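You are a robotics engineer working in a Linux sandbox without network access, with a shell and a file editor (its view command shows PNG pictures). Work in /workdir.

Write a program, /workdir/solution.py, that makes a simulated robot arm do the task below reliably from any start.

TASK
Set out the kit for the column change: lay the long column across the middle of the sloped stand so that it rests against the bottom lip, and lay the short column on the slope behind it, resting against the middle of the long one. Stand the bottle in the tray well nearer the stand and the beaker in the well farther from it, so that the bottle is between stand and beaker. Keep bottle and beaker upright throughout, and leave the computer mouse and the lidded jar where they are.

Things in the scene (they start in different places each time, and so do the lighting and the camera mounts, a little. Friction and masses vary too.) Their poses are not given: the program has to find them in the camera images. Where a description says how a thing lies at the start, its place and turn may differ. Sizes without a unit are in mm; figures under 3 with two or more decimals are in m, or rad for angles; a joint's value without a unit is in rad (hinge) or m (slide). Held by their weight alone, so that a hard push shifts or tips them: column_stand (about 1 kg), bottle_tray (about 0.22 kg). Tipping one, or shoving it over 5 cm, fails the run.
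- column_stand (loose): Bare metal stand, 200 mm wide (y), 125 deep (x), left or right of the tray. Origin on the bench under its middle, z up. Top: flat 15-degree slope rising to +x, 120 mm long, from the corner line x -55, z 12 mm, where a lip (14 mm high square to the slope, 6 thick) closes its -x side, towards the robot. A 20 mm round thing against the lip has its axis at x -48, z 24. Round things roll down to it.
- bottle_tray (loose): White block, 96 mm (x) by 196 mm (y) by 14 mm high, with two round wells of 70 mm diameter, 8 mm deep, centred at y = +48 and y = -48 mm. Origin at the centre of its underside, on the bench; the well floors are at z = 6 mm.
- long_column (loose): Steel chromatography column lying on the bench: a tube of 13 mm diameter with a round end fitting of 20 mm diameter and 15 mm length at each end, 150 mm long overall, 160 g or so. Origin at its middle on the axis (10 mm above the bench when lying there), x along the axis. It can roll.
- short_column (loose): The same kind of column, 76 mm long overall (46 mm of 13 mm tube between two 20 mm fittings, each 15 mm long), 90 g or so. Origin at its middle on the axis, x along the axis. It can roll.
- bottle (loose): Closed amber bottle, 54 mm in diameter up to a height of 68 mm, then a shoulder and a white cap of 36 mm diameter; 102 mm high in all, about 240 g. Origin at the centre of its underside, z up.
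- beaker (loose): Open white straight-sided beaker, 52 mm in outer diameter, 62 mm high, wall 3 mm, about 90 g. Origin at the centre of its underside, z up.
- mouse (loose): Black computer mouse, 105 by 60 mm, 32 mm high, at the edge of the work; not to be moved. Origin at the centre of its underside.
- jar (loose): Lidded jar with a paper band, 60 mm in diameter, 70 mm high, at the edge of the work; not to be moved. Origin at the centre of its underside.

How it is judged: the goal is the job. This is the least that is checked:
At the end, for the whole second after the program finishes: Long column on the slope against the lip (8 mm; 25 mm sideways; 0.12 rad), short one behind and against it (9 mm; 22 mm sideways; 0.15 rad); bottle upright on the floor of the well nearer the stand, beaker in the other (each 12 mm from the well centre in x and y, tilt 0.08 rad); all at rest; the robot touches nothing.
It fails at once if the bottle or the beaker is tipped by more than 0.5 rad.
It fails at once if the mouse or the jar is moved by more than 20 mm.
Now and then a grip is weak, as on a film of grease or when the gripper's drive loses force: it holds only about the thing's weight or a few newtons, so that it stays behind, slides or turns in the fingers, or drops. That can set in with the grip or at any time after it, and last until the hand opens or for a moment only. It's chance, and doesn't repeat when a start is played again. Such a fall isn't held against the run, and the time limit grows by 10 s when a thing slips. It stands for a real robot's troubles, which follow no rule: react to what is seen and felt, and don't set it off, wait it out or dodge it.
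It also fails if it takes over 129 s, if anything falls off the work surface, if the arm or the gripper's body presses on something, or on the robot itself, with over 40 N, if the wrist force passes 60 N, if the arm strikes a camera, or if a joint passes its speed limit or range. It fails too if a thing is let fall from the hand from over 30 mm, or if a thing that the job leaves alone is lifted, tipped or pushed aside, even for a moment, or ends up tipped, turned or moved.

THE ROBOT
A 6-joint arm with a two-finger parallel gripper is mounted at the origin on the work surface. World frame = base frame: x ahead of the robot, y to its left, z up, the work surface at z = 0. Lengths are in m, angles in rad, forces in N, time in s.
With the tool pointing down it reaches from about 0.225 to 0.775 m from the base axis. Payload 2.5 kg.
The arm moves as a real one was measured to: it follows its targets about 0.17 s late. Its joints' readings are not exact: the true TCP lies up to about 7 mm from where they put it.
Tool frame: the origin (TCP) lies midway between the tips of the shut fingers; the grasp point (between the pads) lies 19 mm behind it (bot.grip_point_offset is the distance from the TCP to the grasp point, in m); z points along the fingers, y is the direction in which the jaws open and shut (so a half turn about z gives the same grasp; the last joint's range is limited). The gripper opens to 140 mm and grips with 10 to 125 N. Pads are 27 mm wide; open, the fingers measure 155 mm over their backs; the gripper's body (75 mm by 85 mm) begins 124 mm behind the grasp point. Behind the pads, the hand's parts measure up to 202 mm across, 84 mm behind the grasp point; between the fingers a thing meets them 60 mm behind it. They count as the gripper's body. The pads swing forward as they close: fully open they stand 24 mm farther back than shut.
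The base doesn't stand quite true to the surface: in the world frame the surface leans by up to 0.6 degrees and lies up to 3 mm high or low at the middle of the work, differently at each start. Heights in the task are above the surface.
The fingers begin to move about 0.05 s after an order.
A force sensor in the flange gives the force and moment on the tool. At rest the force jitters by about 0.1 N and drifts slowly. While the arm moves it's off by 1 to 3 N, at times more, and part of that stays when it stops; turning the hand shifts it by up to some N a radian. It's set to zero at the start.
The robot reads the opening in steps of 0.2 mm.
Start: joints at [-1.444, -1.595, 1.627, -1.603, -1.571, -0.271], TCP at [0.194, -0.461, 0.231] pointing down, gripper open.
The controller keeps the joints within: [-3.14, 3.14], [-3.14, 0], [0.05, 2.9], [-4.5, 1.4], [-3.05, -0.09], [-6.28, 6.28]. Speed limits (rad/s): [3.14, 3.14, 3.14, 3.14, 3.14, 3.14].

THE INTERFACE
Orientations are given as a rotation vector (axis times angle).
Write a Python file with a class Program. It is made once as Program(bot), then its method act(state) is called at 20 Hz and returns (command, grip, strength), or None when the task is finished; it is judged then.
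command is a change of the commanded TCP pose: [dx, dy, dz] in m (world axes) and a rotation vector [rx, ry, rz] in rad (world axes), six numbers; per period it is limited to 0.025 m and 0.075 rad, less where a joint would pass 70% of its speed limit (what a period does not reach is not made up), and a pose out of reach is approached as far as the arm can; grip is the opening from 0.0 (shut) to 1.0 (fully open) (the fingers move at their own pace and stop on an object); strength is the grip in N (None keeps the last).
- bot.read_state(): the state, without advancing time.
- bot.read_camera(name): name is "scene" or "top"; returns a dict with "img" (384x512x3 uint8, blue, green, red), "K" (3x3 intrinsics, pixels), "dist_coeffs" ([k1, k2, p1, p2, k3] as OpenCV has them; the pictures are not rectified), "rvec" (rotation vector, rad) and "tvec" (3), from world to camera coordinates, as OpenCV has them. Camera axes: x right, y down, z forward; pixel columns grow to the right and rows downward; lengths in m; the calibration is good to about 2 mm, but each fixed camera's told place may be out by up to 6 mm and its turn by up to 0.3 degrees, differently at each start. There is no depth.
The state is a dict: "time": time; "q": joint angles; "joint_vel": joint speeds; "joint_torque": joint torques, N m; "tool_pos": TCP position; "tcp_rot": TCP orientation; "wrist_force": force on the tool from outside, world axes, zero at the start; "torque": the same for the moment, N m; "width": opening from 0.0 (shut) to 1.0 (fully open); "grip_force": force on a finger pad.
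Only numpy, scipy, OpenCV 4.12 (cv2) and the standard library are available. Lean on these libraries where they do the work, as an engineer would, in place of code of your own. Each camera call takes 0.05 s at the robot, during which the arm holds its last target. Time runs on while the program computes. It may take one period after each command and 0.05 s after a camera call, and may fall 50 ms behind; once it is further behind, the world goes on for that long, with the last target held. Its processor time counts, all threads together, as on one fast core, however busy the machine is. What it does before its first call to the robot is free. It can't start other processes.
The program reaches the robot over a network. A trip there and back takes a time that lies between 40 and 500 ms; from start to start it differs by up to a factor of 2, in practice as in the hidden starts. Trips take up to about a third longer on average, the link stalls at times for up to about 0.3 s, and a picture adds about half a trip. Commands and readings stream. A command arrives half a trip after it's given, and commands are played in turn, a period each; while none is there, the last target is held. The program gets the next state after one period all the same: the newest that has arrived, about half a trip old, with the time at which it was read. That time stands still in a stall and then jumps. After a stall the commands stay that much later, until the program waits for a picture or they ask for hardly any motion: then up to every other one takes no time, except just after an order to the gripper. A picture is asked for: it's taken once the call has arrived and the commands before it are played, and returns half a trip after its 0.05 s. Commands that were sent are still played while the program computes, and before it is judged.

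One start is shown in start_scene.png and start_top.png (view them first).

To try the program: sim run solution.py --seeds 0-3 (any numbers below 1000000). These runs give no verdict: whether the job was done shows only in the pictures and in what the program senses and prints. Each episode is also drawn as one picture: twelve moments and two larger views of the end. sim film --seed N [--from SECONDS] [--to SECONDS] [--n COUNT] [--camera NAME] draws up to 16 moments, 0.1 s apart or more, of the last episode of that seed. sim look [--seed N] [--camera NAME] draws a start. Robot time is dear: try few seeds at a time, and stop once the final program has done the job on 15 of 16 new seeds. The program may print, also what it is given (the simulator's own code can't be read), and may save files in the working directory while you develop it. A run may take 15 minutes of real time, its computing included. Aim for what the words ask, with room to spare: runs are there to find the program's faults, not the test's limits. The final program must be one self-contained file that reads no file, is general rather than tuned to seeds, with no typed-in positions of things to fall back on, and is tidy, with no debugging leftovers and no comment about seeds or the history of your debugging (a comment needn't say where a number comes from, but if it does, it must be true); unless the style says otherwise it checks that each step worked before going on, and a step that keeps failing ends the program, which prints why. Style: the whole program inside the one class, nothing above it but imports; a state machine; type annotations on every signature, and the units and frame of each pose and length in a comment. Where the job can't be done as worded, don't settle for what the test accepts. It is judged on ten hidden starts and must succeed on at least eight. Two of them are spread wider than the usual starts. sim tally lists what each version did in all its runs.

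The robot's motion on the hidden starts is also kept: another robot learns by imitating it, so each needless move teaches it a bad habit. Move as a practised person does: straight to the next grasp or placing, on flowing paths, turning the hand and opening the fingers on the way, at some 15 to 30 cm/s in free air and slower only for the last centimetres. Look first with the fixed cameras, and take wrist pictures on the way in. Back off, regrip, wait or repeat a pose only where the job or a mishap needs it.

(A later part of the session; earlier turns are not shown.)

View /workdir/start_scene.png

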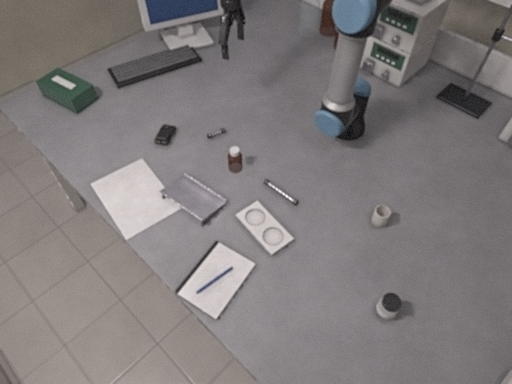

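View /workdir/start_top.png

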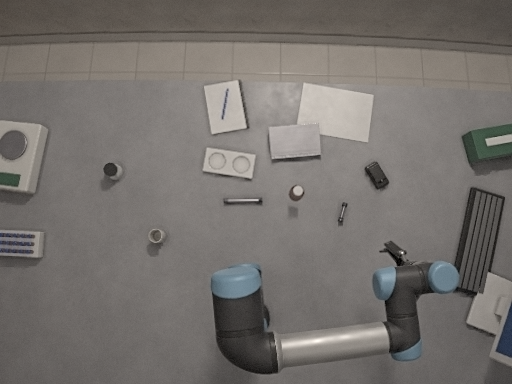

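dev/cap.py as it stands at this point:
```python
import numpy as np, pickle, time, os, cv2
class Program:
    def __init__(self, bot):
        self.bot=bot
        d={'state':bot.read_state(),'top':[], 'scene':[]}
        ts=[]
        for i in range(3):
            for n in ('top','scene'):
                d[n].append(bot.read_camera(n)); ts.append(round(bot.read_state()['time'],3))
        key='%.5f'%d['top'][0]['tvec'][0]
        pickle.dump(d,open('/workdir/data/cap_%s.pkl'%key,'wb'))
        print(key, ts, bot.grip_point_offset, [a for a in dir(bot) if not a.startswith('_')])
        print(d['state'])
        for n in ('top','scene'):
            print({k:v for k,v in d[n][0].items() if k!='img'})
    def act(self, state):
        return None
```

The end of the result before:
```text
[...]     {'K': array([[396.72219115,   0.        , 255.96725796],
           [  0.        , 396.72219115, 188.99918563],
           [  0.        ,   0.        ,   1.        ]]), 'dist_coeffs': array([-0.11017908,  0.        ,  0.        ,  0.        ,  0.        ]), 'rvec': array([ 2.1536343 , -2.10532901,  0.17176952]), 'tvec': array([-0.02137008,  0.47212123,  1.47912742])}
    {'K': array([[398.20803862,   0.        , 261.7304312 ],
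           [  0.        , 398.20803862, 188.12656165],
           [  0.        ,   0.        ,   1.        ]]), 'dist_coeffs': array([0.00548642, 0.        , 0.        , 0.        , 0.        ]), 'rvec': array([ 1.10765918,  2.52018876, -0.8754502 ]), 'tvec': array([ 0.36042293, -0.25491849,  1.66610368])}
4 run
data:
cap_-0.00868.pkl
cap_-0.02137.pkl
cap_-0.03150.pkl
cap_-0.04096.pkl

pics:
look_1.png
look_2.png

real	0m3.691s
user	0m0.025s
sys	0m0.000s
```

```bash
cd /workdir; sim run dev/cap.py --seeds 4-23 | grep -A2 '^seed' | grep -v peaks | grep -v printed >/dev/null; ls -tr data | nl; ls pics
cat > dev/mont.py <<'E'
import pickle,glob,os,cv2,numpy as np,sys
fs=sorted(glob.glob('data/cap_*.pkl'),key=os.path.getmtime)
def ortho(c,img,z=0.0,res=0.002,X=(0.1,0.85),Y=(-0.6,0.6)):
    xs=np.arange(X[1],X[0],-res); ys=np.arange(Y[1],Y[0],-res)
    P=np.stack(np.broadcast_arrays(xs[:,None],ys[None,:],z),-1).reshape(-1,3).astype(float)
    uv,_=cv2.projectPoints(P,c['rvec'],c['tvec'],c['K'],c['dist_coeffs'])
    uv=uv.reshape(len(xs),len(ys),2).astype(np.float32)
    return cv2.remap(img,uv[...,0],uv[...,1],cv2.INTER_CUBIC)
if __name__=='__main__':
  for g in range(0,len(fs),12):
    ims=[]
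    for i,f in enumerate(fs[g:g+12]):
        d=pickle.load(open(f,'rb'))
        o=ortho(d['top'][0],d['top'][0]['img']); cv2.putText(o,str(g+i),(5,20),0,0.7,(0,0,255),2); ims.append(o)
    while len(ims)<12: ims.append(ims[0]*0)
    cv2.imwrite('pics/m%d.png'%(g//12),np.vstack([np.hstack(ims[k:k+3]) for k in range(0,12,3)]))
E
python3 dev/mont.py
```

View /workdir/pics/m0.png

View /workdir/pics/m1.png

```text
     1	cap_-0.00868.pkl
     2	cap_-0.02137.pkl
     3	cap_-0.04096.pkl
     4	cap_-0.03150.pkl
     5	cap_-0.02549.pkl
     6	cap_-0.02208.pkl
     7	cap_-0.02424.pkl
     8	cap_-0.04479.pkl
     9	cap_-0.05386.pkl
    10	cap_-0.01472.pkl
    11	cap_-0.01040.pkl
    12	cap_-0.04916.pkl
    13	cap_-0.03291.pkl
    14	cap_-0.01680.pkl
    15	cap_-0.04158.pkl
    16	cap_-0.01607.pkl
    17	cap_-0.00860.pkl
    18	cap_-0.01250.pkl
    19	cap_-0.02224.pkl
    20	cap_-0.03371.pkl
    21	cap_-0.04628.pkl
    22	cap_-0.01001.pkl
    23	cap_-0.02721.pkl
    24	cap_-0.03847.pkl
look_1.png
look_2.png
```

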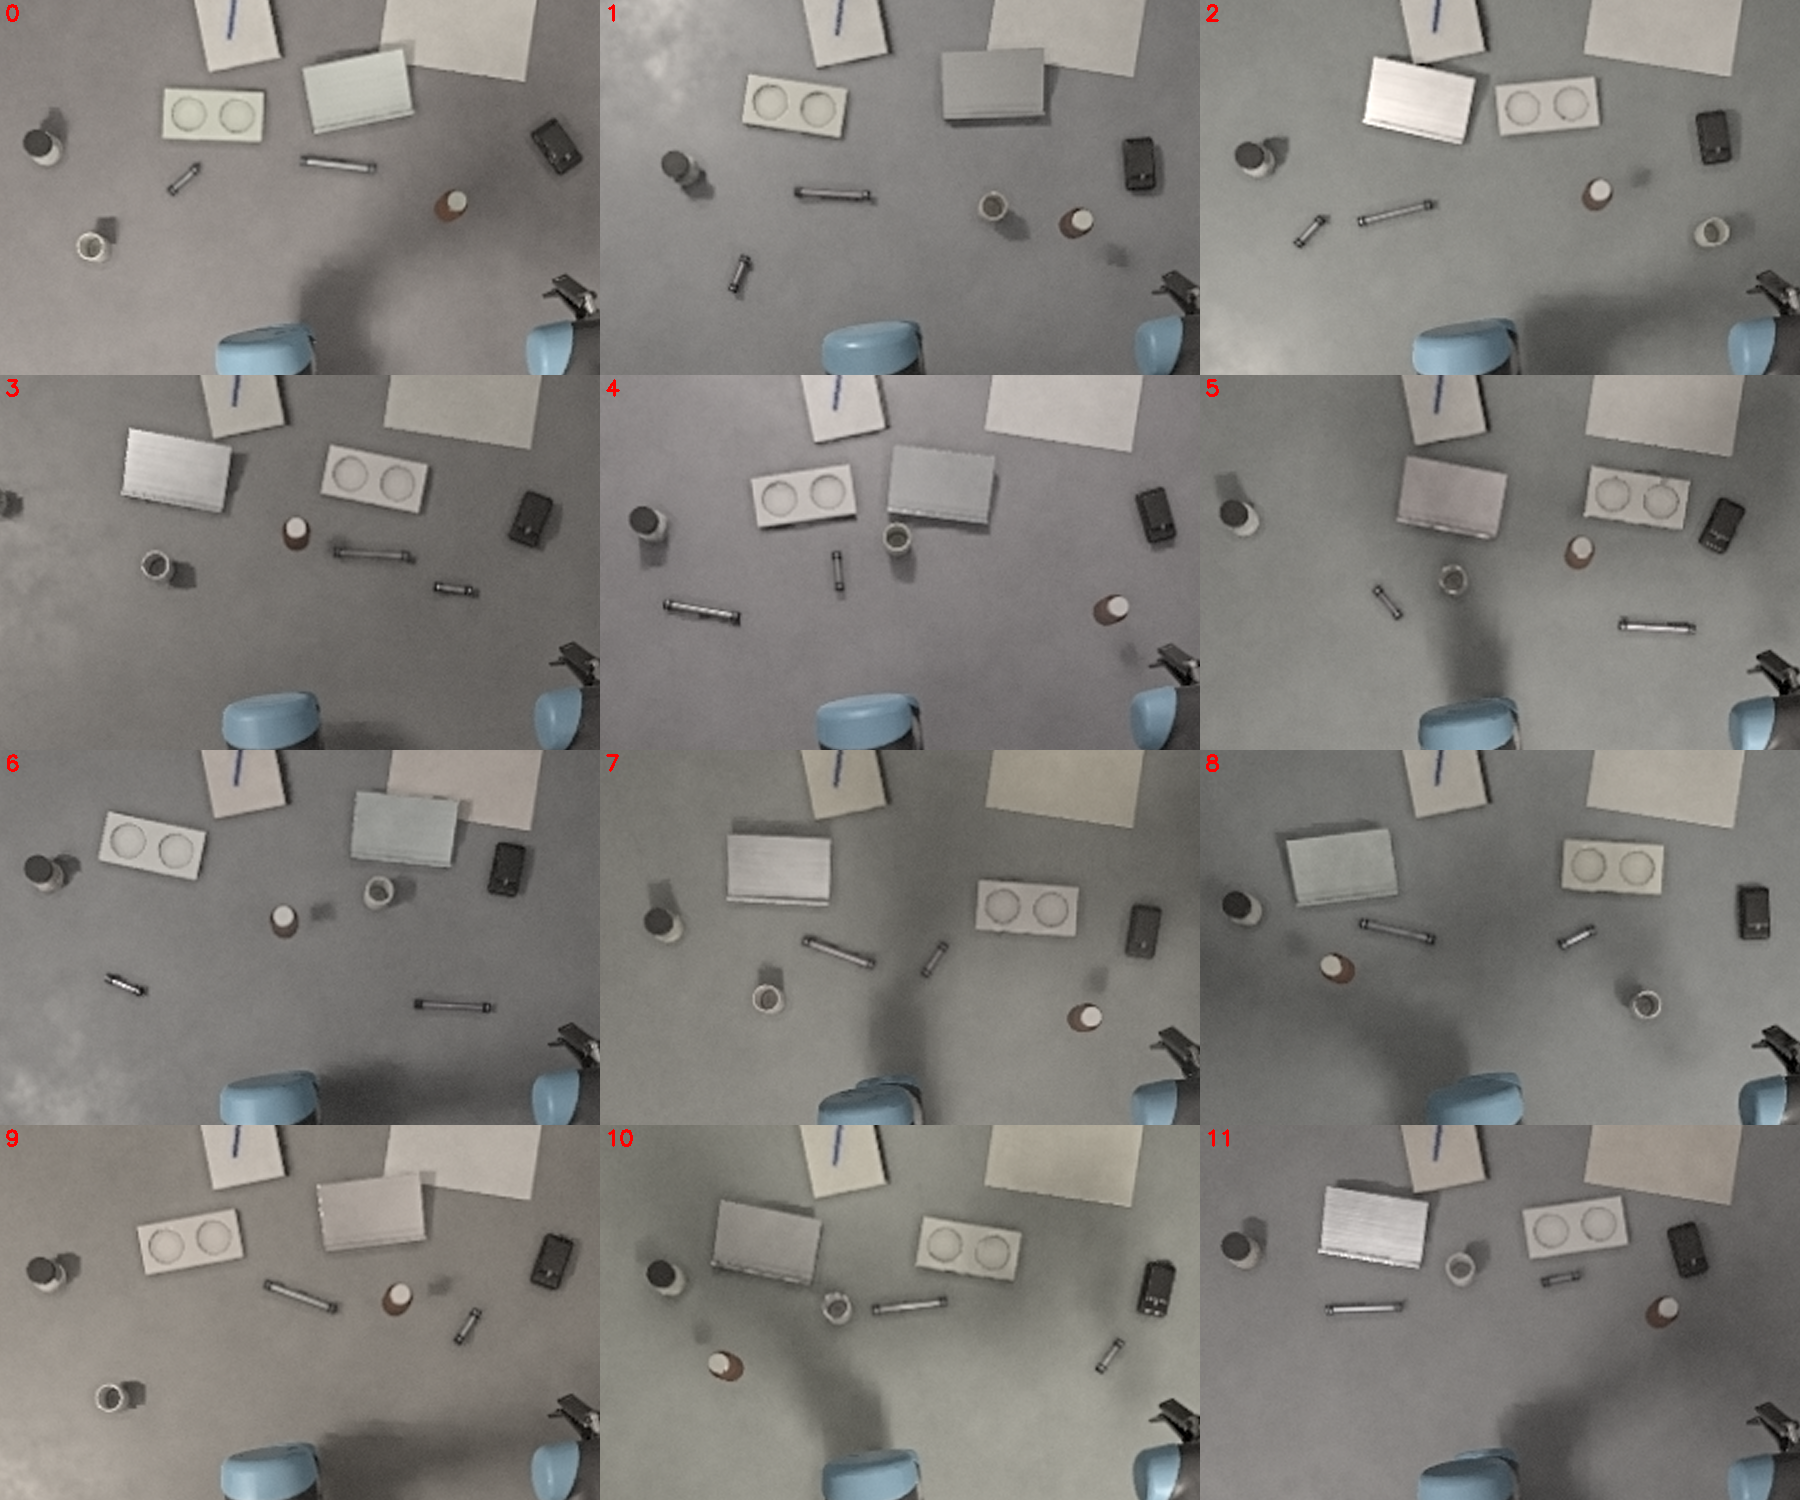

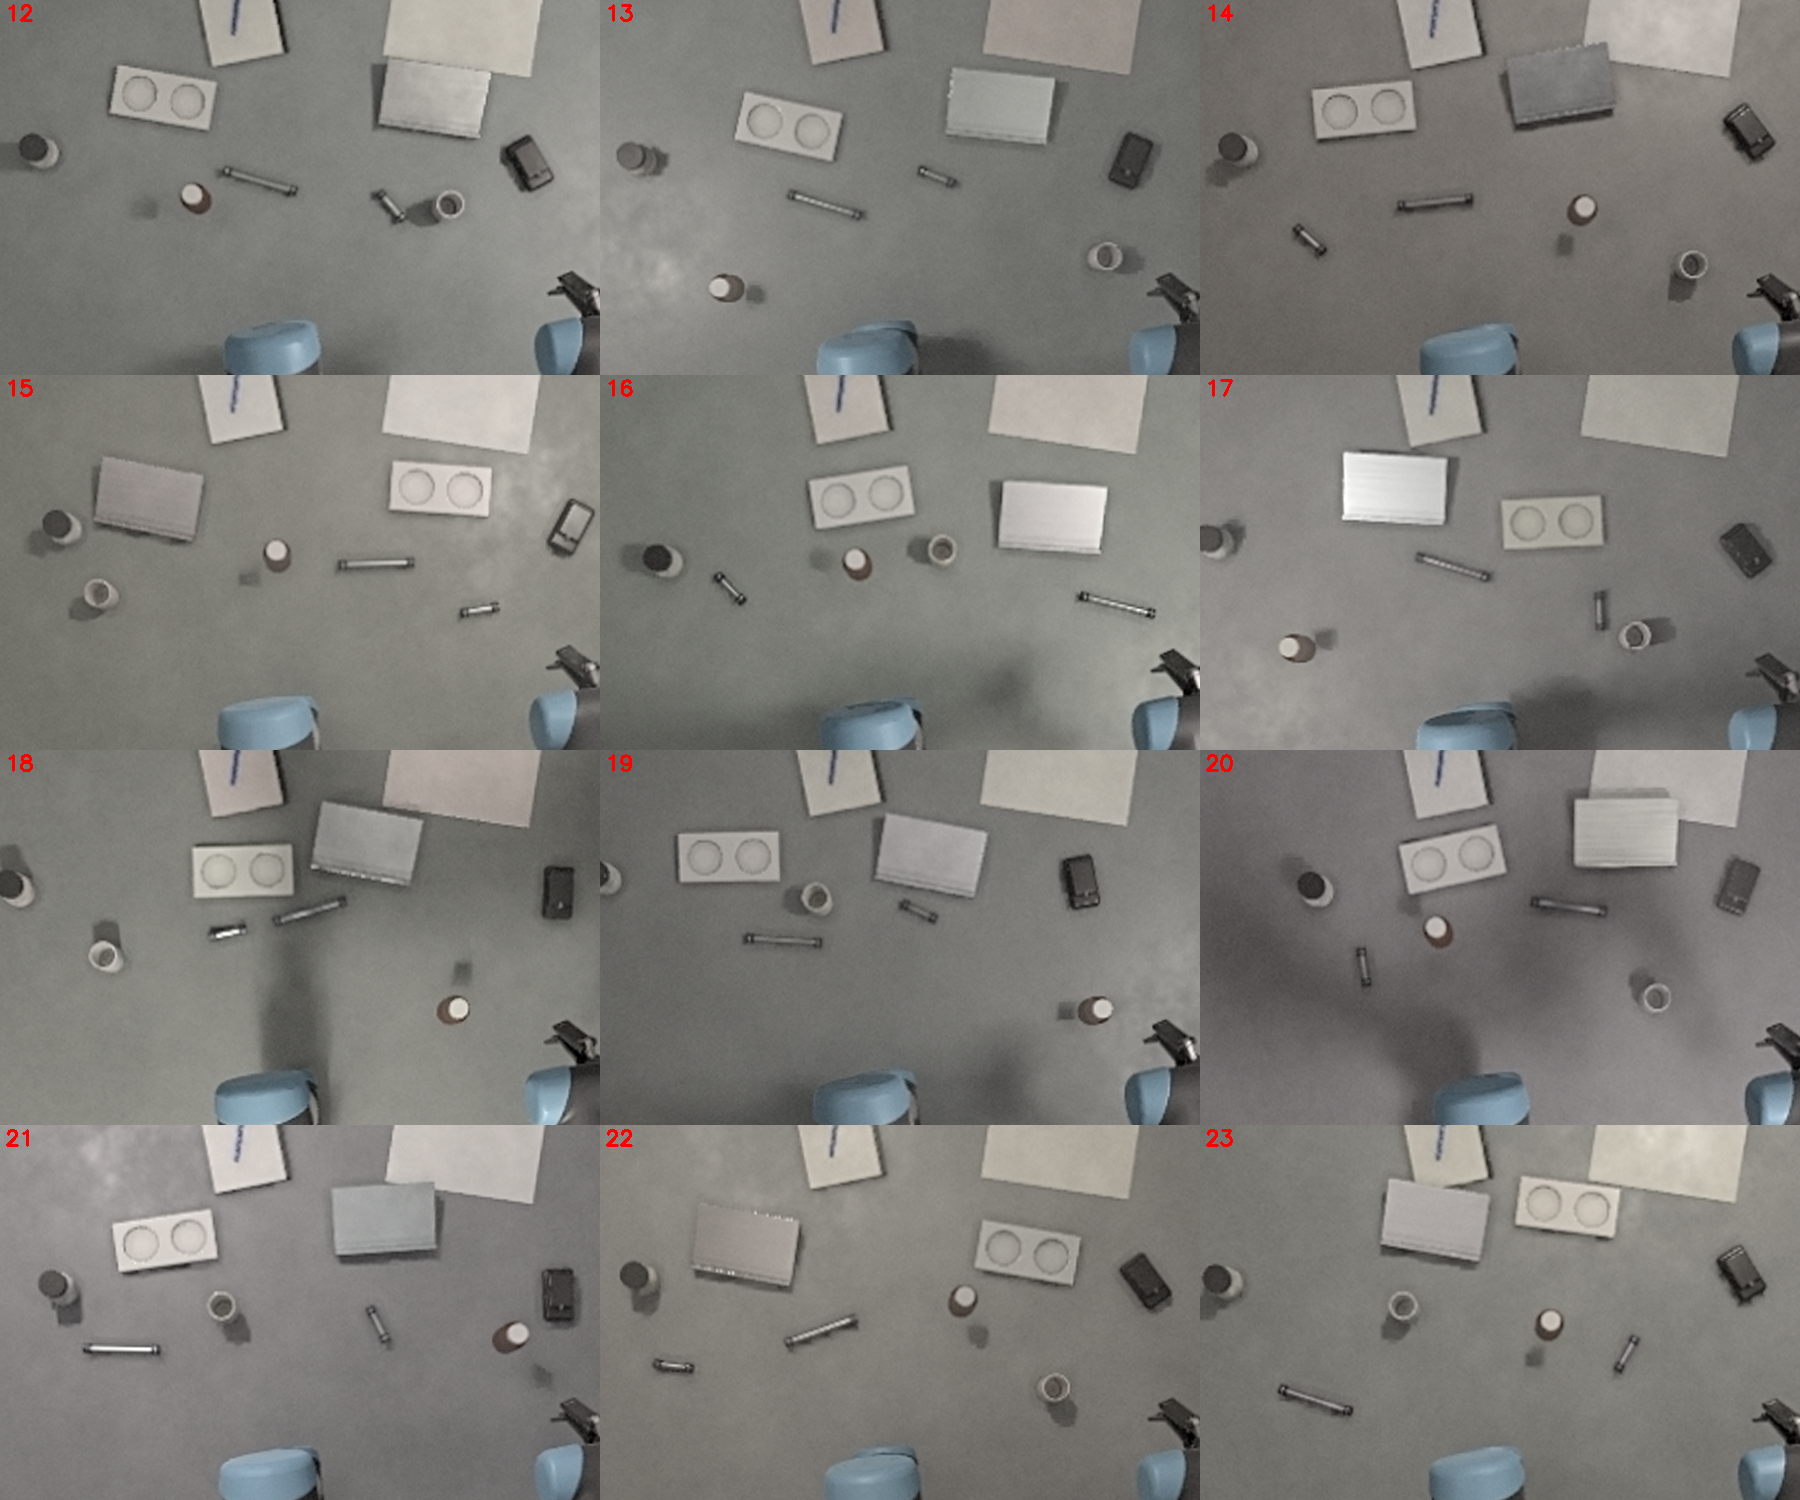

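```bash
cd /workdir; cat > dev/zoom.py <<'E'
import pickle,glob,os,cv2,numpy as np,sys
fs=sorted(glob.glob('data/cap_*.pkl'),key=os.path.getmtime)
rows=[]
for i in map(int,sys.argv[1:]):
    d=pickle.load(open(fs[i],'rb'))
    a=d['top'][0]['img'][100:280,90:410]; b=d['scene'][0]['img'][110:290,120:440]
    rows.append(np.hstack([cv2.resize(x,None,fx=3,fy=3,interpolation=cv2.INTER_CUBIC) for x in (a,b)]))
    s=np.std([c['img'].astype(float) for c in d['top']],axis=0,ddof=1); print(s.mean(),np.std([c['img'].astype(float) for c in d['scene']],axis=0,ddof=1).mean())
    for n in ('top','scene'):
        c=d[n][0]; R=cv2.Rodrigues(c['rvec'])[0]; print(n,-R.T@c['tvec'])
cv2.imwrite('pics/z.png',np.vstack(rows))
E
python3 dev/zoom.py 10 14 12
```

View /workdir/pics/z.png

```text
1.378775433714599 2.1071204567318413
top [ 0.20911449 -0.02436132  1.54283241]
scene [1.12111044 0.61040885 1.14837402]
1.6890424121363414 2.0712519263810787
top [ 0.23223576 -0.01598215  1.53228598]
scene [1.14432937 0.5842522  1.14557313]
1.4879756587576372 2.1567742751605032
top [ 0.21769715 -0.00734418  1.52871025]
scene [1.12971055 0.60157428 1.16388174]
```

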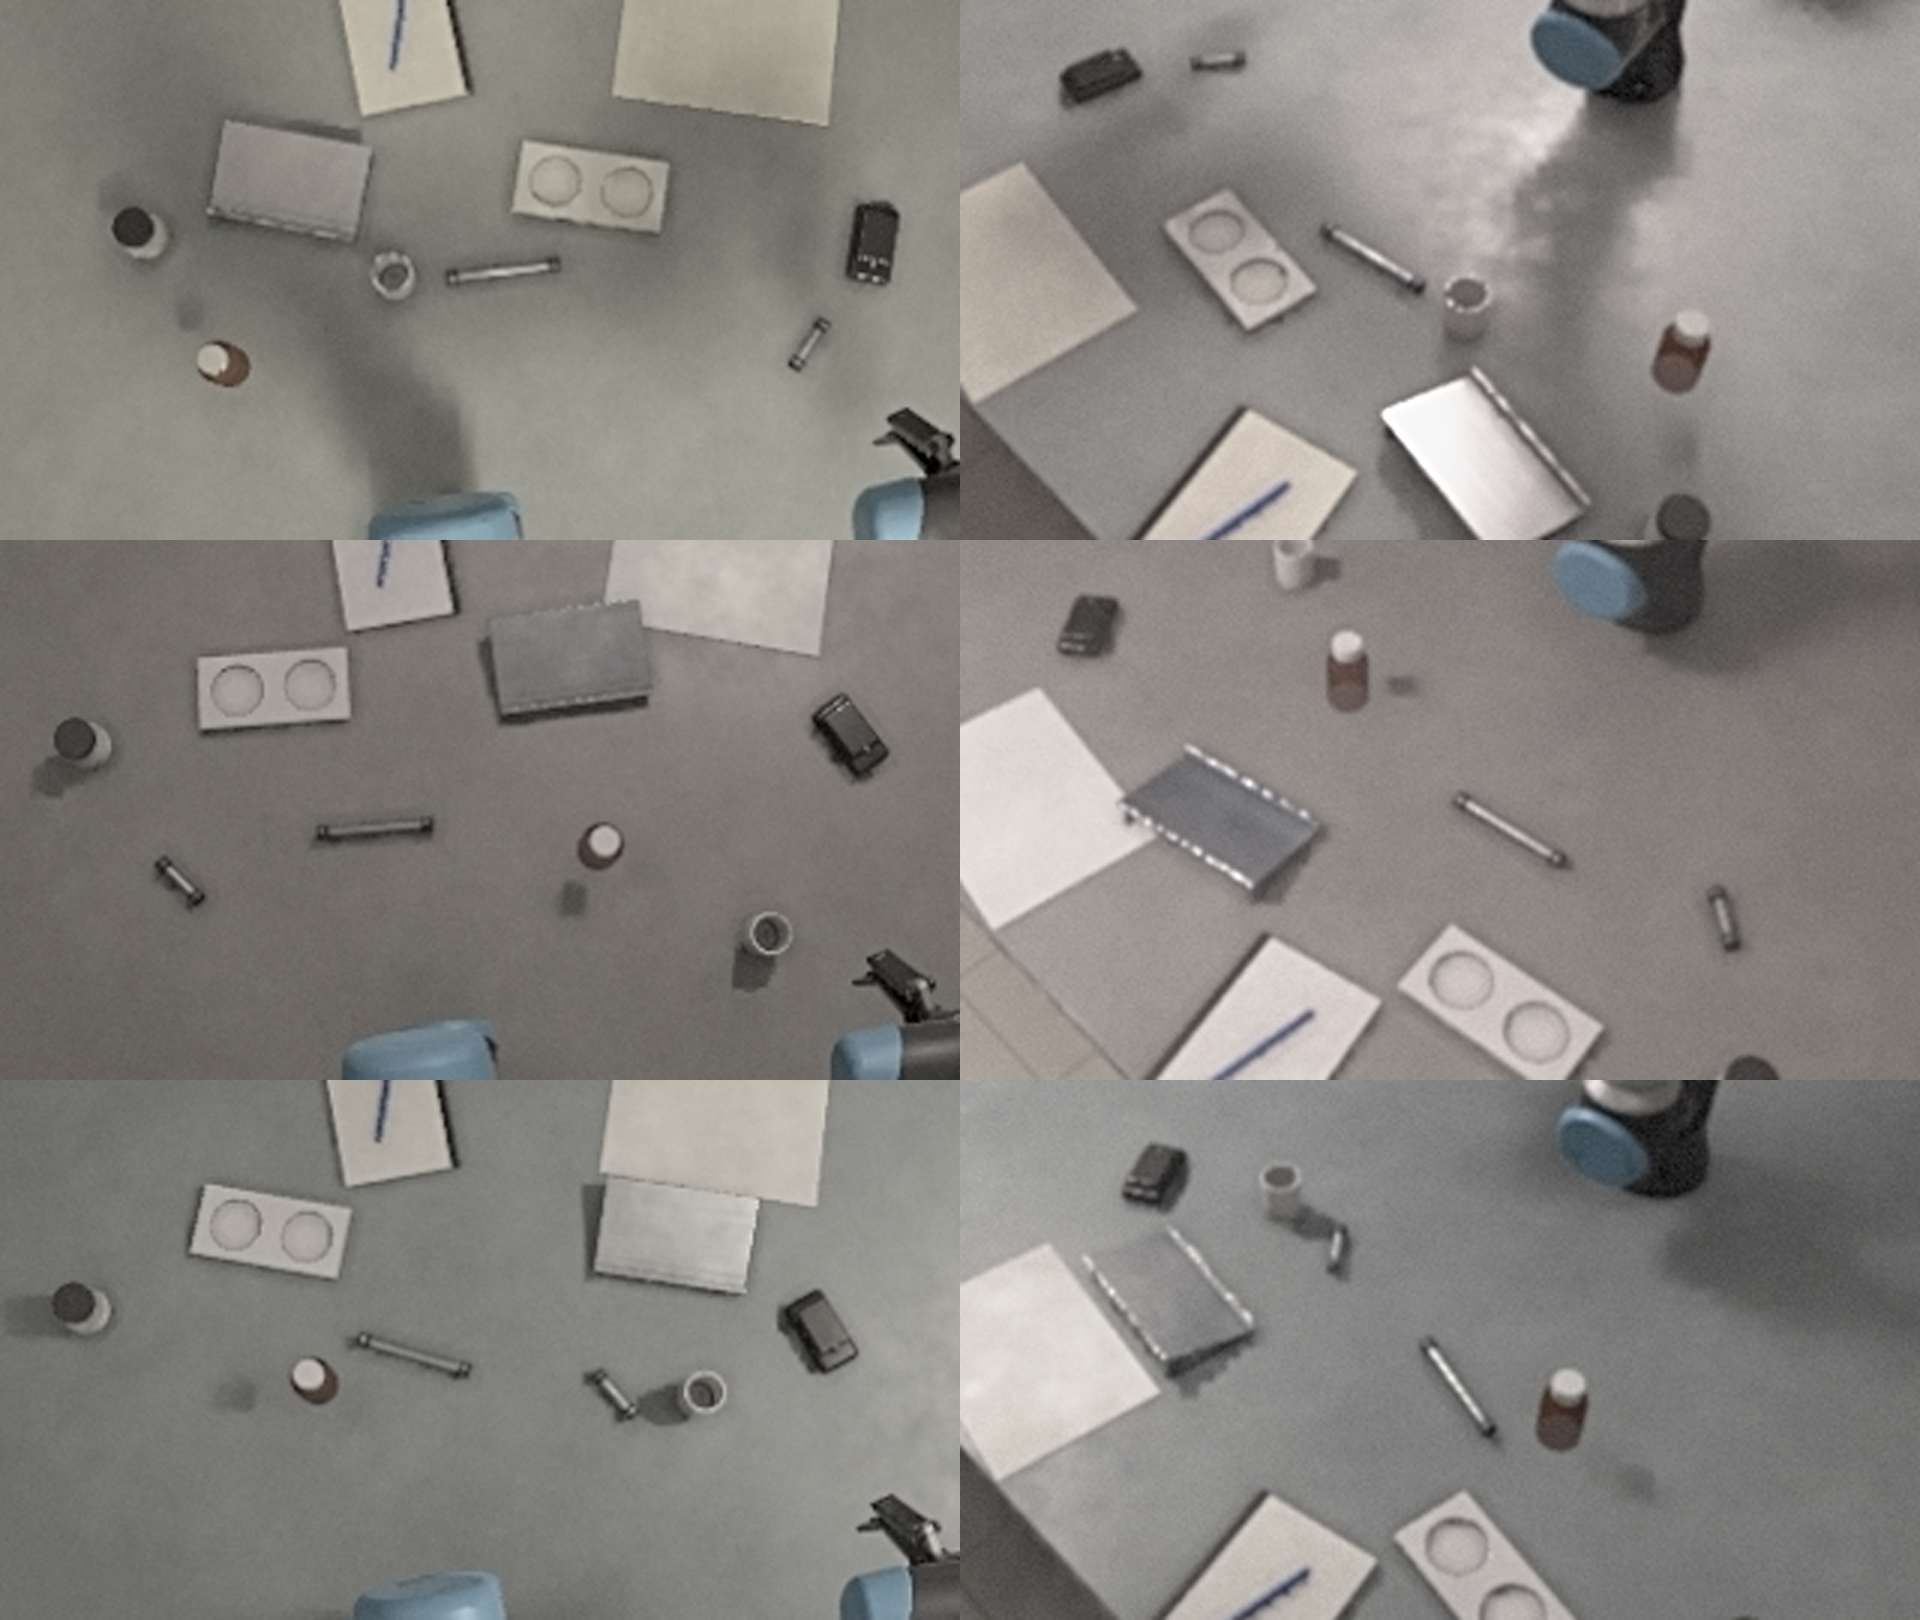

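```bash
cd /workdir; cat > dev/zoom2.py <<'E'
import pickle,glob,os,cv2,numpy as np,sys
fs=sorted(glob.glob('data/cap_*.pkl'),key=os.path.getmtime)
def w(i,px,py): return np.array([0.85-(py%375)*0.002,0.6-(px%600)*0.002,0.02])
items=[(14,1560,85),(4,940,485),(22,748,1245),(14,1690,265),(4,898,540),(10,835,1308),(14,1583,210),(14,1435,203),(12,388,205),(14,1363,110)]
rows=[[],[]]
for i,px,py in items:
    d=pickle.load(open(fs[i],'rb'))
    for k,n in enumerate(('top','scene')):
        c=d[n][0]; img=np.mean([x['img'] for x in d[n]],0).astype(np.float32)
        uv=cv2.projectPoints(w(i,px,py)[None],c['rvec'],c['tvec'],c['K'],c['dist_coeffs'])[0].ravel()
        s=76 if (px,py) in [x[1:] for x in items[:3]]+[items[-1][1:]] else 46
        p=cv2.getRectSubPix(img,(s,s),tuple(np.round(uv)+.5))
        rows[k].append(np.clip(cv2.resize(p,(380,380),interpolation=cv2.INTER_CUBIC)*1.3,0,255).astype(np.uint8))
cv2.imwrite('pics/z.png',np.vstack([np.hstack(rows[0][:5]),np.hstack(rows[1][:5]),np.hstack(rows[0][5:]),np.hstack(rows[1][5:])]))
E
python3 dev/zoom2.py
```

View /workdir/pics/z.png

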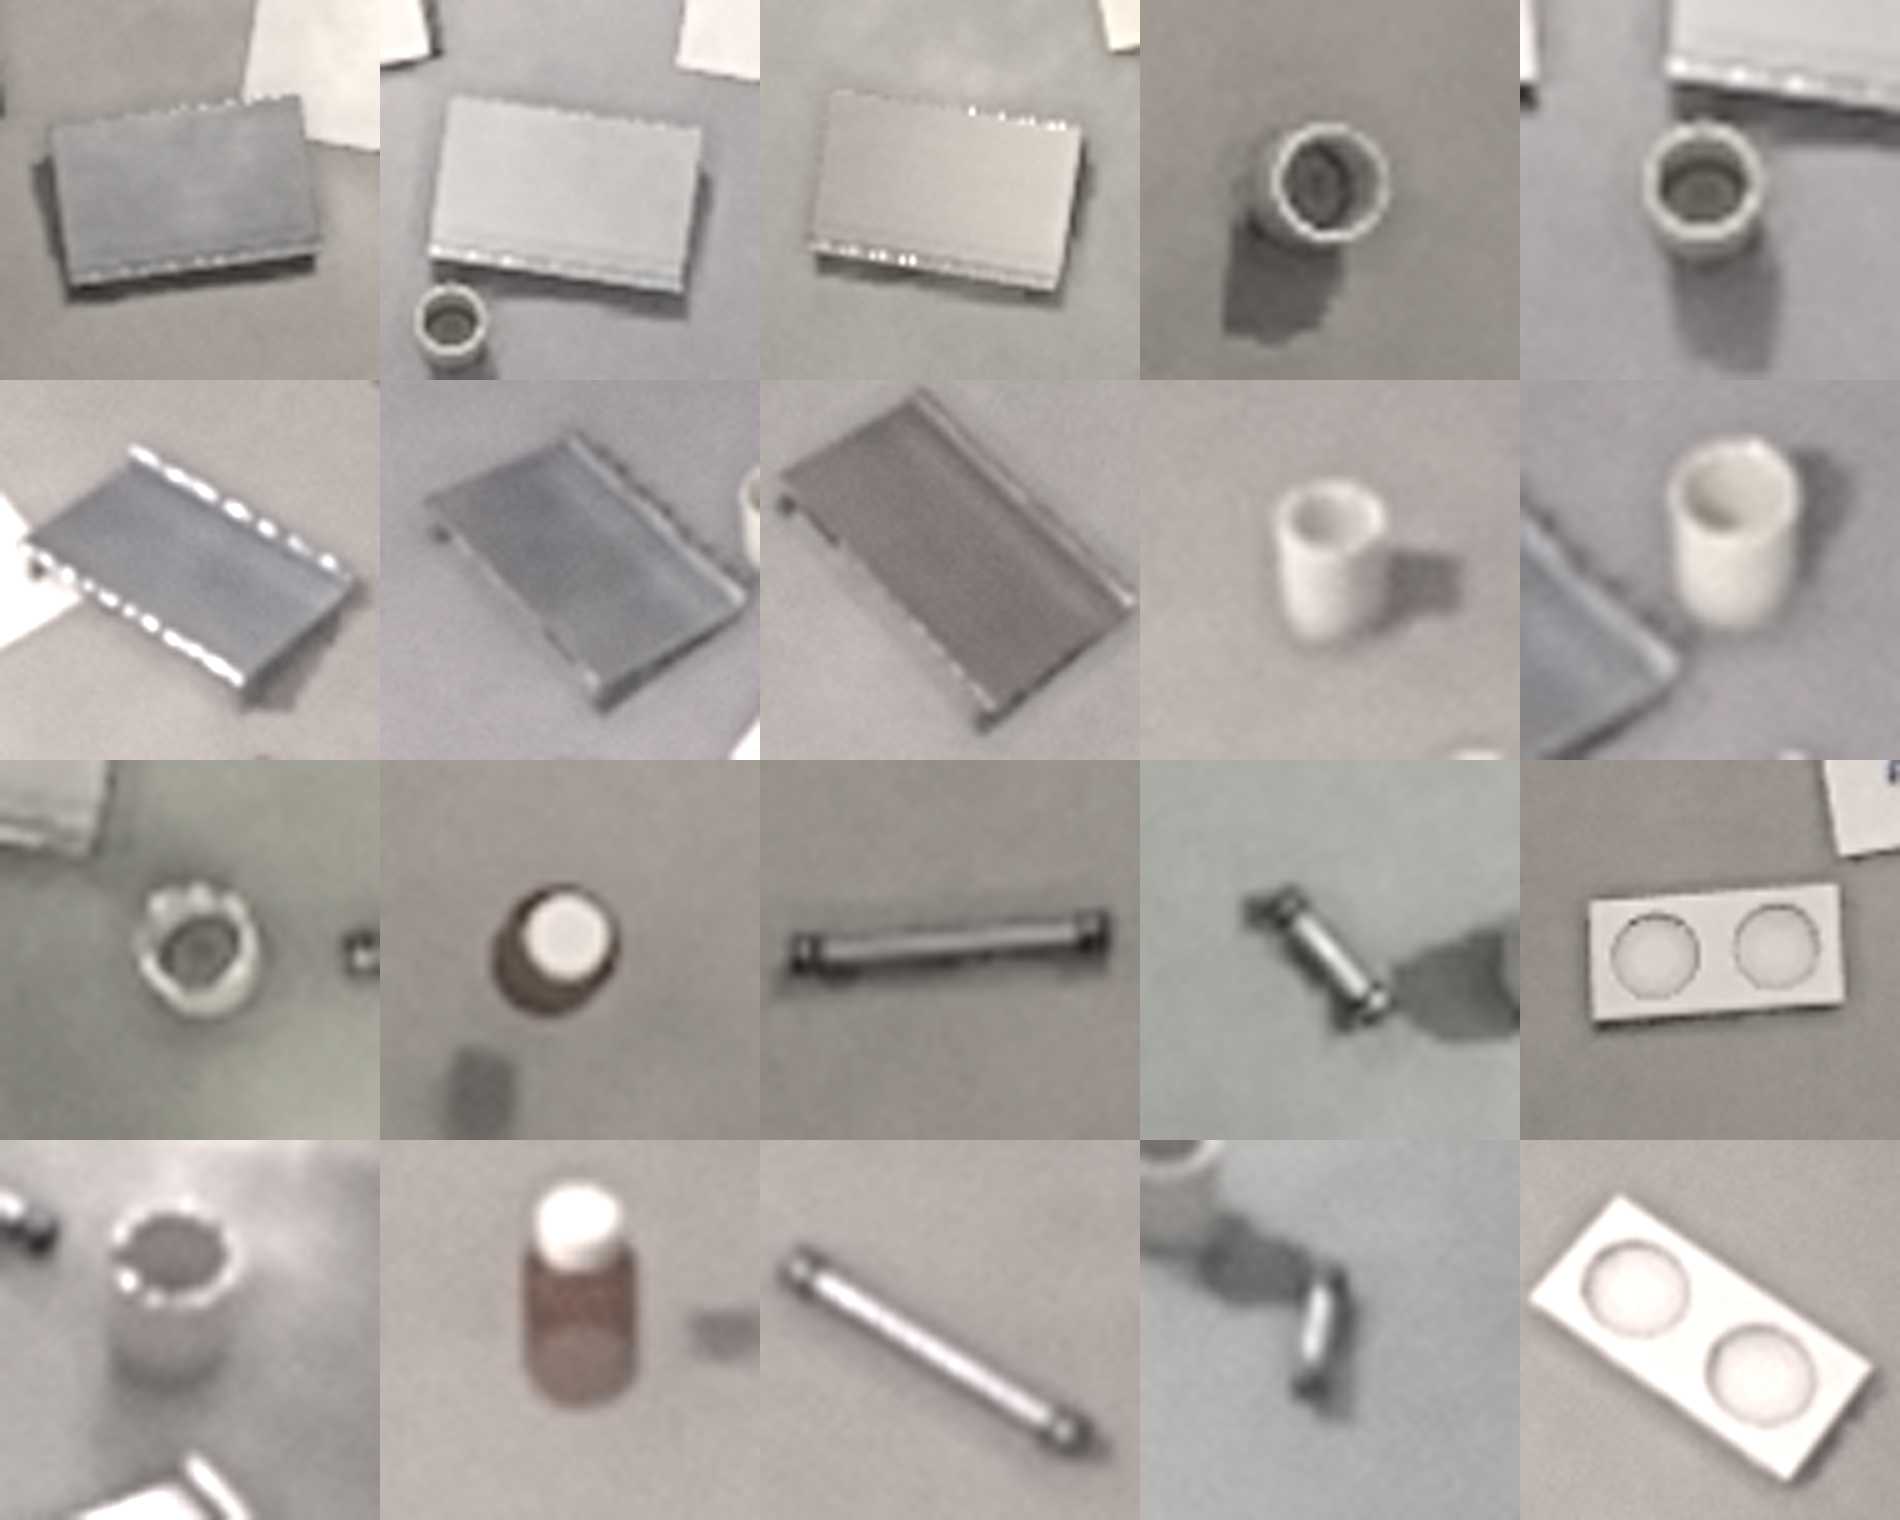

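```bash
cd /workdir; cat > dev/cap.py <<'E'
import numpy as np, pickle
class Program:
    def __init__(self, bot):
        d={'state':bot.read_state()}
        for n in ('top','scene'):
            d[n]=[bot.read_camera(n)]
        key='%.6f'%d['top'][0]['tvec'][0]
        pickle.dump(d,open('/workdir/data/cap_%s.pkl'%key,'wb'))
        print('KEY',key,round(bot.read_state()['time'],3))
    def act(self, state):
        return None
E
sim run dev/cap.py --seeds 24-95 | grep KEY | awk '{print $3}' | sort -n | tr '\n' ' '; ls data | wc -l
cat > dev/per.py <<'E'
import cv2, numpy as np
from scipy.optimize import minimize
from scipy.spatial.transform import Rotation
class P:
    SLOPE=np.radians(15)
    AREA=((0.12,0.80),(-0.64,0.64)); CELL=0.003
    LENGTH={'long':0.150,'short':0.076}
    def view(self,c):
        K=c['K'].copy(); K[:2]*=2; K[:2,2]+=0.5
        h,w=c['img'].shape[:2]
        m=cv2.initUndistortRectifyMap(c['K'],c['dist_coeffs'],None,K,(2*w,2*h),cv2.CV_32FC1)
        img=cv2.remap(c['img'],*m,cv2.INTER_CUBIC)
        log=np.log(cv2.GaussianBlur(img.astype(np.float32),(0,0),0.9)+12)
        R=cv2.Rodrigues(c['rvec'])[0]
        grey=log@np.float32([.2,.5,.3])
        return dict(img=img,grey=grey,red=cv2.GaussianBlur(log[...,2]-log[...,1],(0,0),1.0),P=K@np.c_[R,c['tvec']],eye=-R.T@c['tvec'])
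    def project(self,v,pts):
        h=pts@v['P'][:,:3].T+v['P'][:,3]
        return (h[...,:2]/h[...,2:]).astype(np.float32)
    def sample(self,v,ch,pts):
        return cv2.remap(v[ch],self.project(v,pts),None,cv2.INTER_LINEAR,borderMode=cv2.BORDER_REPLICATE)
    def probes(self,kind,eye):
        """groups of (a, b, signed): a brighter than b, object frame; eye in the object's frame"""
        G=[]
        g=0.0035
        def ring(r,z,y=0.0,n=20,arc=None):
            t=np.linspace(0,2*np.pi,n,endpoint=False) if arc is None else np.arctan2(eye[1],eye[0])+np.linspace(*arc,n)
            return np.c_[r*np.cos(t),y+r*np.sin(t),np.full(n,z)]
        def edge(p,q,out,n,signed):
            pts=np.linspace(p,q,n+2)[1:-1]; out=g*np.array(out,float)
            G.append((pts-out,pts+out,signed,'grey'))
        if kind=='tray':
            for s in (-1,1):
                edge((s*.048,-.098,.014),(s*.048,.098,.014),(s,0,0),12,True)
                edge((-.048,s*.098,.014),(.048,s*.098,.014),(0,s,0),6,True)
                G.append((ring(.040,.014,s*.048),ring(.034,.012,s*.048),True,'grey'))
                G.append((ring(.027,.008,s*.048),ring(.034,.012,s*.048),True,'grey'))
        elif kind=='stand':
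            xl,zl,xh,zh=-.0635,.018,.061,.043
            edge((xl,-.1,zl),(xl,.1,zl),(-1,0,0),16,False)
            edge((xh,-.1,zh),(xh,.1,zh),(1,0,0),16,False)
            for s in (-1,1):
                edge((-.055,s*.1,.012),(xh,s*.1,zh),(0,s,0),12,False)
        elif kind=='beaker':
            G.append((ring(.0245,.062),ring(.017,.062),True,'grey'))
            G.append((ring(.0245,.062),ring(.032,.062),True,'grey'))
            G.append((ring(.0245,.062),ring(.009,.062),True,'grey'))
        elif kind=='bottle':
            G.append((ring(.014,.102),ring(.022,.102),True,'grey'))
            G.append((ring(.023,0,n=12,arc=(-1.5,1.5)),ring(.032,0,n=12,arc=(-1.5,1.5)),True,'red'))
        else:
            h=self.LENGTH[kind]/2
            x=np.linspace(-h+.02,h-.02,8)
            line=lambda x,y:np.stack(np.broadcast_arrays(x,y,.010),-1).reshape(-1,3)
            k=1.0
            for s in (-1,1):
                G.append((line(x,0.),line(x,s*.0075),True,'grey'))
                e=s*(h-.007)
                dark=line(e,np.array([-.006,.006]))
                G.append((line(e,np.array([-.016,.016])),dark,True,'grey'))
                G.append((line(s*(h+.006),np.array([-.005,.005])),dark,True,'grey'))
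                G.append((line(s*(h-.023),np.array([0.,0.])),dark,True,'grey'))
        return G
    def place(self,poses,pts):
        c,s=np.cos(poses[:,3:]),np.sin(poses[:,3:])
        return np.stack([c*pts[:,0]-s*pts[:,1],s*pts[:,0]+c*pts[:,1],0*c+pts[:,2]],-1)+poses[:,None,:3]
    def contrasts(self,v,G,poses):
        out=[]
        for a,b,signed,ch in G:
            d=self.sample(v,ch,self.place(poses,a))-self.sample(v,ch,self.place(poses,b))
            out.append(d if signed else np.abs(d))
        return out
    TAU={'tray':.04,'stand':.05,'beaker':.12,'bottle':.12,'long':.15,'short':.15}
    def fit(self,v,kind,pose,span):
        eye=Rotation.from_euler('z',-pose[3]).apply(v['eye']-pose[:3])
        G=self.probes(kind,eye); tau=self.TAU[kind]
        turn={'bottle':0,'beaker':0,'short':25}.get(kind,10)
        n=7
        while span>0.0004:
            t=np.linspace(-span,span,n)
            poses=pose+np.stack(np.meshgrid(t,t,0,np.linspace(-span,span,5)*turn if turn else 0),-1).reshape(-1,4)
            D=self.contrasts(v,G,poses)
            f=np.tanh if span>.005 else np.arcsinh
            i=np.argmax(np.mean([f(d/tau).mean(1) for d in D],0))
            pose=poses[i]; span/=3
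        return pose,float(np.mean([np.tanh(d[i]/tau).mean() for d in D]))
    def candidates(self,v,kind,count=6):
        (x0,x1),(y0,y1)=self.AREA; c=self.CELL; pad=45
        xs=np.arange(x0-pad*c,x1+pad*c,c); ys=np.arange(y0-pad*c,y1+pad*c,c)
        mid=np.array([.45,0,0]); eye=v['eye']-mid
        G=self.probes(kind,eye)
        if kind=='bottle': G=G[:1]
        z=np.mean(G[0][0][:,2]) if kind!='stand' else .028
        grid=np.stack(np.broadcast_arrays(xs[:,None],ys,z),-1)
        flat=self.sample(v,'grey',grid)/self.TAU[kind]
        yaws={'tray':np.arange(-.8,.81,.05),'stand':np.arange(-.8,.81,.05),'long':np.arange(0,np.pi,.07),'short':np.arange(0,np.pi,.13)}.get(kind,np.zeros(1))
        H,W=len(xs)-2*pad,len(ys)-2*pad
        cache={}; best=np.full((H,W),-9,np.float32); arg=np.zeros((H,W))
        for yaw in yaws:
            tot=np.zeros((H,W),np.float32)
            for a,b,signed,_ in G:
                A,B=(self.place(np.array([[0,0,0,yaw]]),p)[0] for p in (a,b))
                shift=-(A[:,2:]-z)*eye[:2]/eye[2]
                step=np.rint((B-A)[:,:2]/c).astype(int)
                at=np.rint(((A+B)[:,:2]/2+shift)/c-step/2).astype(int)+pad
                part=np.zeros((H,W),np.float32)
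                for (i,j),s in zip(at,step):
                    key=(*s,signed)
                    if key not in cache:
                        d=np.tanh(flat-np.roll(flat,-s,(0,1))); cache[key]=d if signed else np.abs(d)
                    part+=cache[key][i:i+H,j:j+W]
                tot+=part/len(a)
            m=tot>best; best[m]=tot[m]; arg[m]=yaw
        best/=len(G)
        out=[]
        for _ in range(count):
            i,j=np.unravel_index(np.argmax(best),best.shape)
            out.append(np.array([xs[i+pad],ys[j+pad],0,arg[i,j]]))
            cv2.circle(best,(int(j),int(i)),10,-9,-1)
        return out
E
cat > dev/tper.py <<'E'
import pickle,glob,os,cv2,numpy as np,sys,time
sys.path.insert(0,'dev'); from per import P
cv2.setNumThreads(1)
np.set_printoptions(precision=3,suppress=True,linewidth=200)
fs=sorted(glob.glob('data/cap_*.pkl'),key=os.path.getmtime)
p=P(); kinds=['tray','stand','bottle','beaker','long','short']
def one(f):
    d=pickle.load(open(f,'rb')); t=time.process_time()
    T,S=p.view(d['top'][0]),p.view(d['scene'][0]); r={}
    for k in kinds:
        L=[]
        for c in p.candidates(T,k,5):
            a,sa=p.fit(T,k,c,.0045); b,sb=p.fit(S,k,a,.015); L.append((sa,sb,a,b))
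        r[k]=sorted(L,key=lambda x:-x[0]-.5*x[1])
    return r,time.process_time()-t
from multiprocessing import Pool
R=Pool(4).map(one,fs); pickle.dump(R,open('dev/R.pkl','wb'))
print('time',np.mean([t for _,t in R]))
for k in kinds:
    A=np.array([[r[k][0][0],r[k][0][1],r[k][1][0],r[k][1][1]] for r,_ in R]); m=A[:,0]+.5*A[:,1]-A[:,2]-.5*A[:,3]
    print(k,'min',A.min(0),'med',np.median(A,0),'max',A.max(0),'margin',[(int(i),round(m[i],2)) for i in np.argsort(m)[:5]])
    X=np.array([r[k][0][2] for r,_ in R]); print('   range',X.min(0),X.max(0))
    D=np.array([(r[k][0][3]-r[k][0][2]) for r,_ in R])*1000; D0=np.array([(r['tray'][0][3]-r['tray'][0][2]) for r,_ in R])*1000
    print('   diff',np.median(D,0),D.std(0),'rel tray',np.median(D-D0,0)[:2],(D-D0).std(0)[:2])
E
OMP_NUM_THREADS=1 OPENBLAS_NUM_THREADS=1 python3 dev/tper.py
```

```text
0.2 0.208 0.208 0.217 0.217 0.225 0.225 0.225 0.225 0.225 0.225 0.225 0.225 0.225 0.225 0.233 0.233 0.233 0.233 0.242 0.242 0.25 0.25 0.25 0.25 0.25 0.25 0.25 0.25 0.258 0.258 0.258 0.258 0.258 0.258 0.258 0.267 0.267 0.267 0.267 0.267 0.267 0.275 0.275 0.283 0.283 0.283 0.283 0.283 0.292 0.292 0.292 0.3 0.3 0.3 0.3 0.308 0.308 0.308 0.308 0.317 0.317 0.317 0.317 0.317 0.325 0.325 0.333 0.342 0.342 0.458 0.458 96
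time 0.6345870986979166
tray min [0.85  0.748 0.333 0.273] med [0.925 0.854 0.402 0.413] max [0.967 0.948 0.515 0.92 ] margin [(56, np.float64(0.48)), (57, np.float64(0.55)), (69, np.float64(0.56)), (27, np.float64(0.56)), (77, np.float64(0.57))]
   range [ 0.521 -0.325  0.    -0.225] [0.695 0.34  0.    0.223]
   diff [0.185 0.741 0.    0.   ] [7.086 6.196 0.    5.669] rel tray [0. 0.] [0. 0.]
stand min [0.874 0.791 0.736 0.193] med [1.    0.93  0.817 0.909] max [1.    1.    0.932 0.997] margin [(67, np.float64(0.07)), (53, np.float64(0.08)), (25, np.float64(0.08)), (6, np.float64(0.08)), (33, np.float64(0.09))]
   range [ 0.521 -0.324  0.    -0.217] [0.688 0.31  0.    0.215]
   diff [4.815 1.111 0.    0.   ] [ 7.506  6.113  0.    13.538] rel tray [5.37  1.111] [4.361 2.919]
bottle min [0.613 0.385 0.271 0.01 ] med [0.725 0.65  0.362 0.204] max [0.868 0.782 0.524 0.361] margin [(58, np.float64(0.43)), (84, np.float64(0.45)), (17, np.float64(0.47)), (39, np.float64(0.47)), (5, np.float64(0.48))]
   range [ 0.274 -0.415  0.     0.   ] [0.535 0.424 0.    0.   ]
   diff [0.556 0.833 0.    0.   ] [7.181 6.497 0.    0.   ] rel tray [ 0.556 -0.37 ] [2.291 2.279]
beaker min [0.838 0.233 0.43  0.037] med [0.967 0.806 0.504 0.321] max [0.995 0.974 0.697 0.571] margin [(92, np.float64(0.4)), (63, np.float64(0.43)), (22, np.float64(0.48)), (78, np.float64(0.5)), (47, np.float64(0.5))]
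   range [ 0.29  -0.424  0.     0.   ] [0.554 0.438 0.    0.   ]
   diff [2.315 1.111 0.    0.   ] [7.255 6.168 0.    0.   ] rel tray [2.037 1.111] [2.39  2.351]
long min [0.763 0.675 0.638 0.427] med [0.965 0.883 0.749 0.733] max [1.    0.995 0.84  0.779] margin [(25, np.float64(0.0)), (44, np.float64(0.15)), (46, np.float64(0.16)), (38, np.float64(0.18)), (89, np.float64(0.19))]
   range [ 0.28  -0.428  0.     0.755] [0.794 0.416 0.    1.91 ]
   diff [-0.556  4.907  0.     0.   ] [ 7.477  7.065  0.    10.442] rel tray [-0.556  5.   ] [2.157 4.186]
short min [0.866 0.536 0.713 0.458] med [0.977 0.878 0.845 0.682] max [0.999 0.994 0.949 0.881] margin [(69, np.float64(0.01)), (86, np.float64(0.03)), (79, np.float64(0.03)), (11, np.float64(0.07)), (7, np.float64(0.1))]
   range [ 0.285 -0.515  0.     0.105] [0.541 0.447 0.    3.189]
   diff [3.056 2.5   0.    0.   ] [ 8.011  7.233  0.    61.815] rel tray [1.852 0.37 ] [4.394 3.56 ]
```

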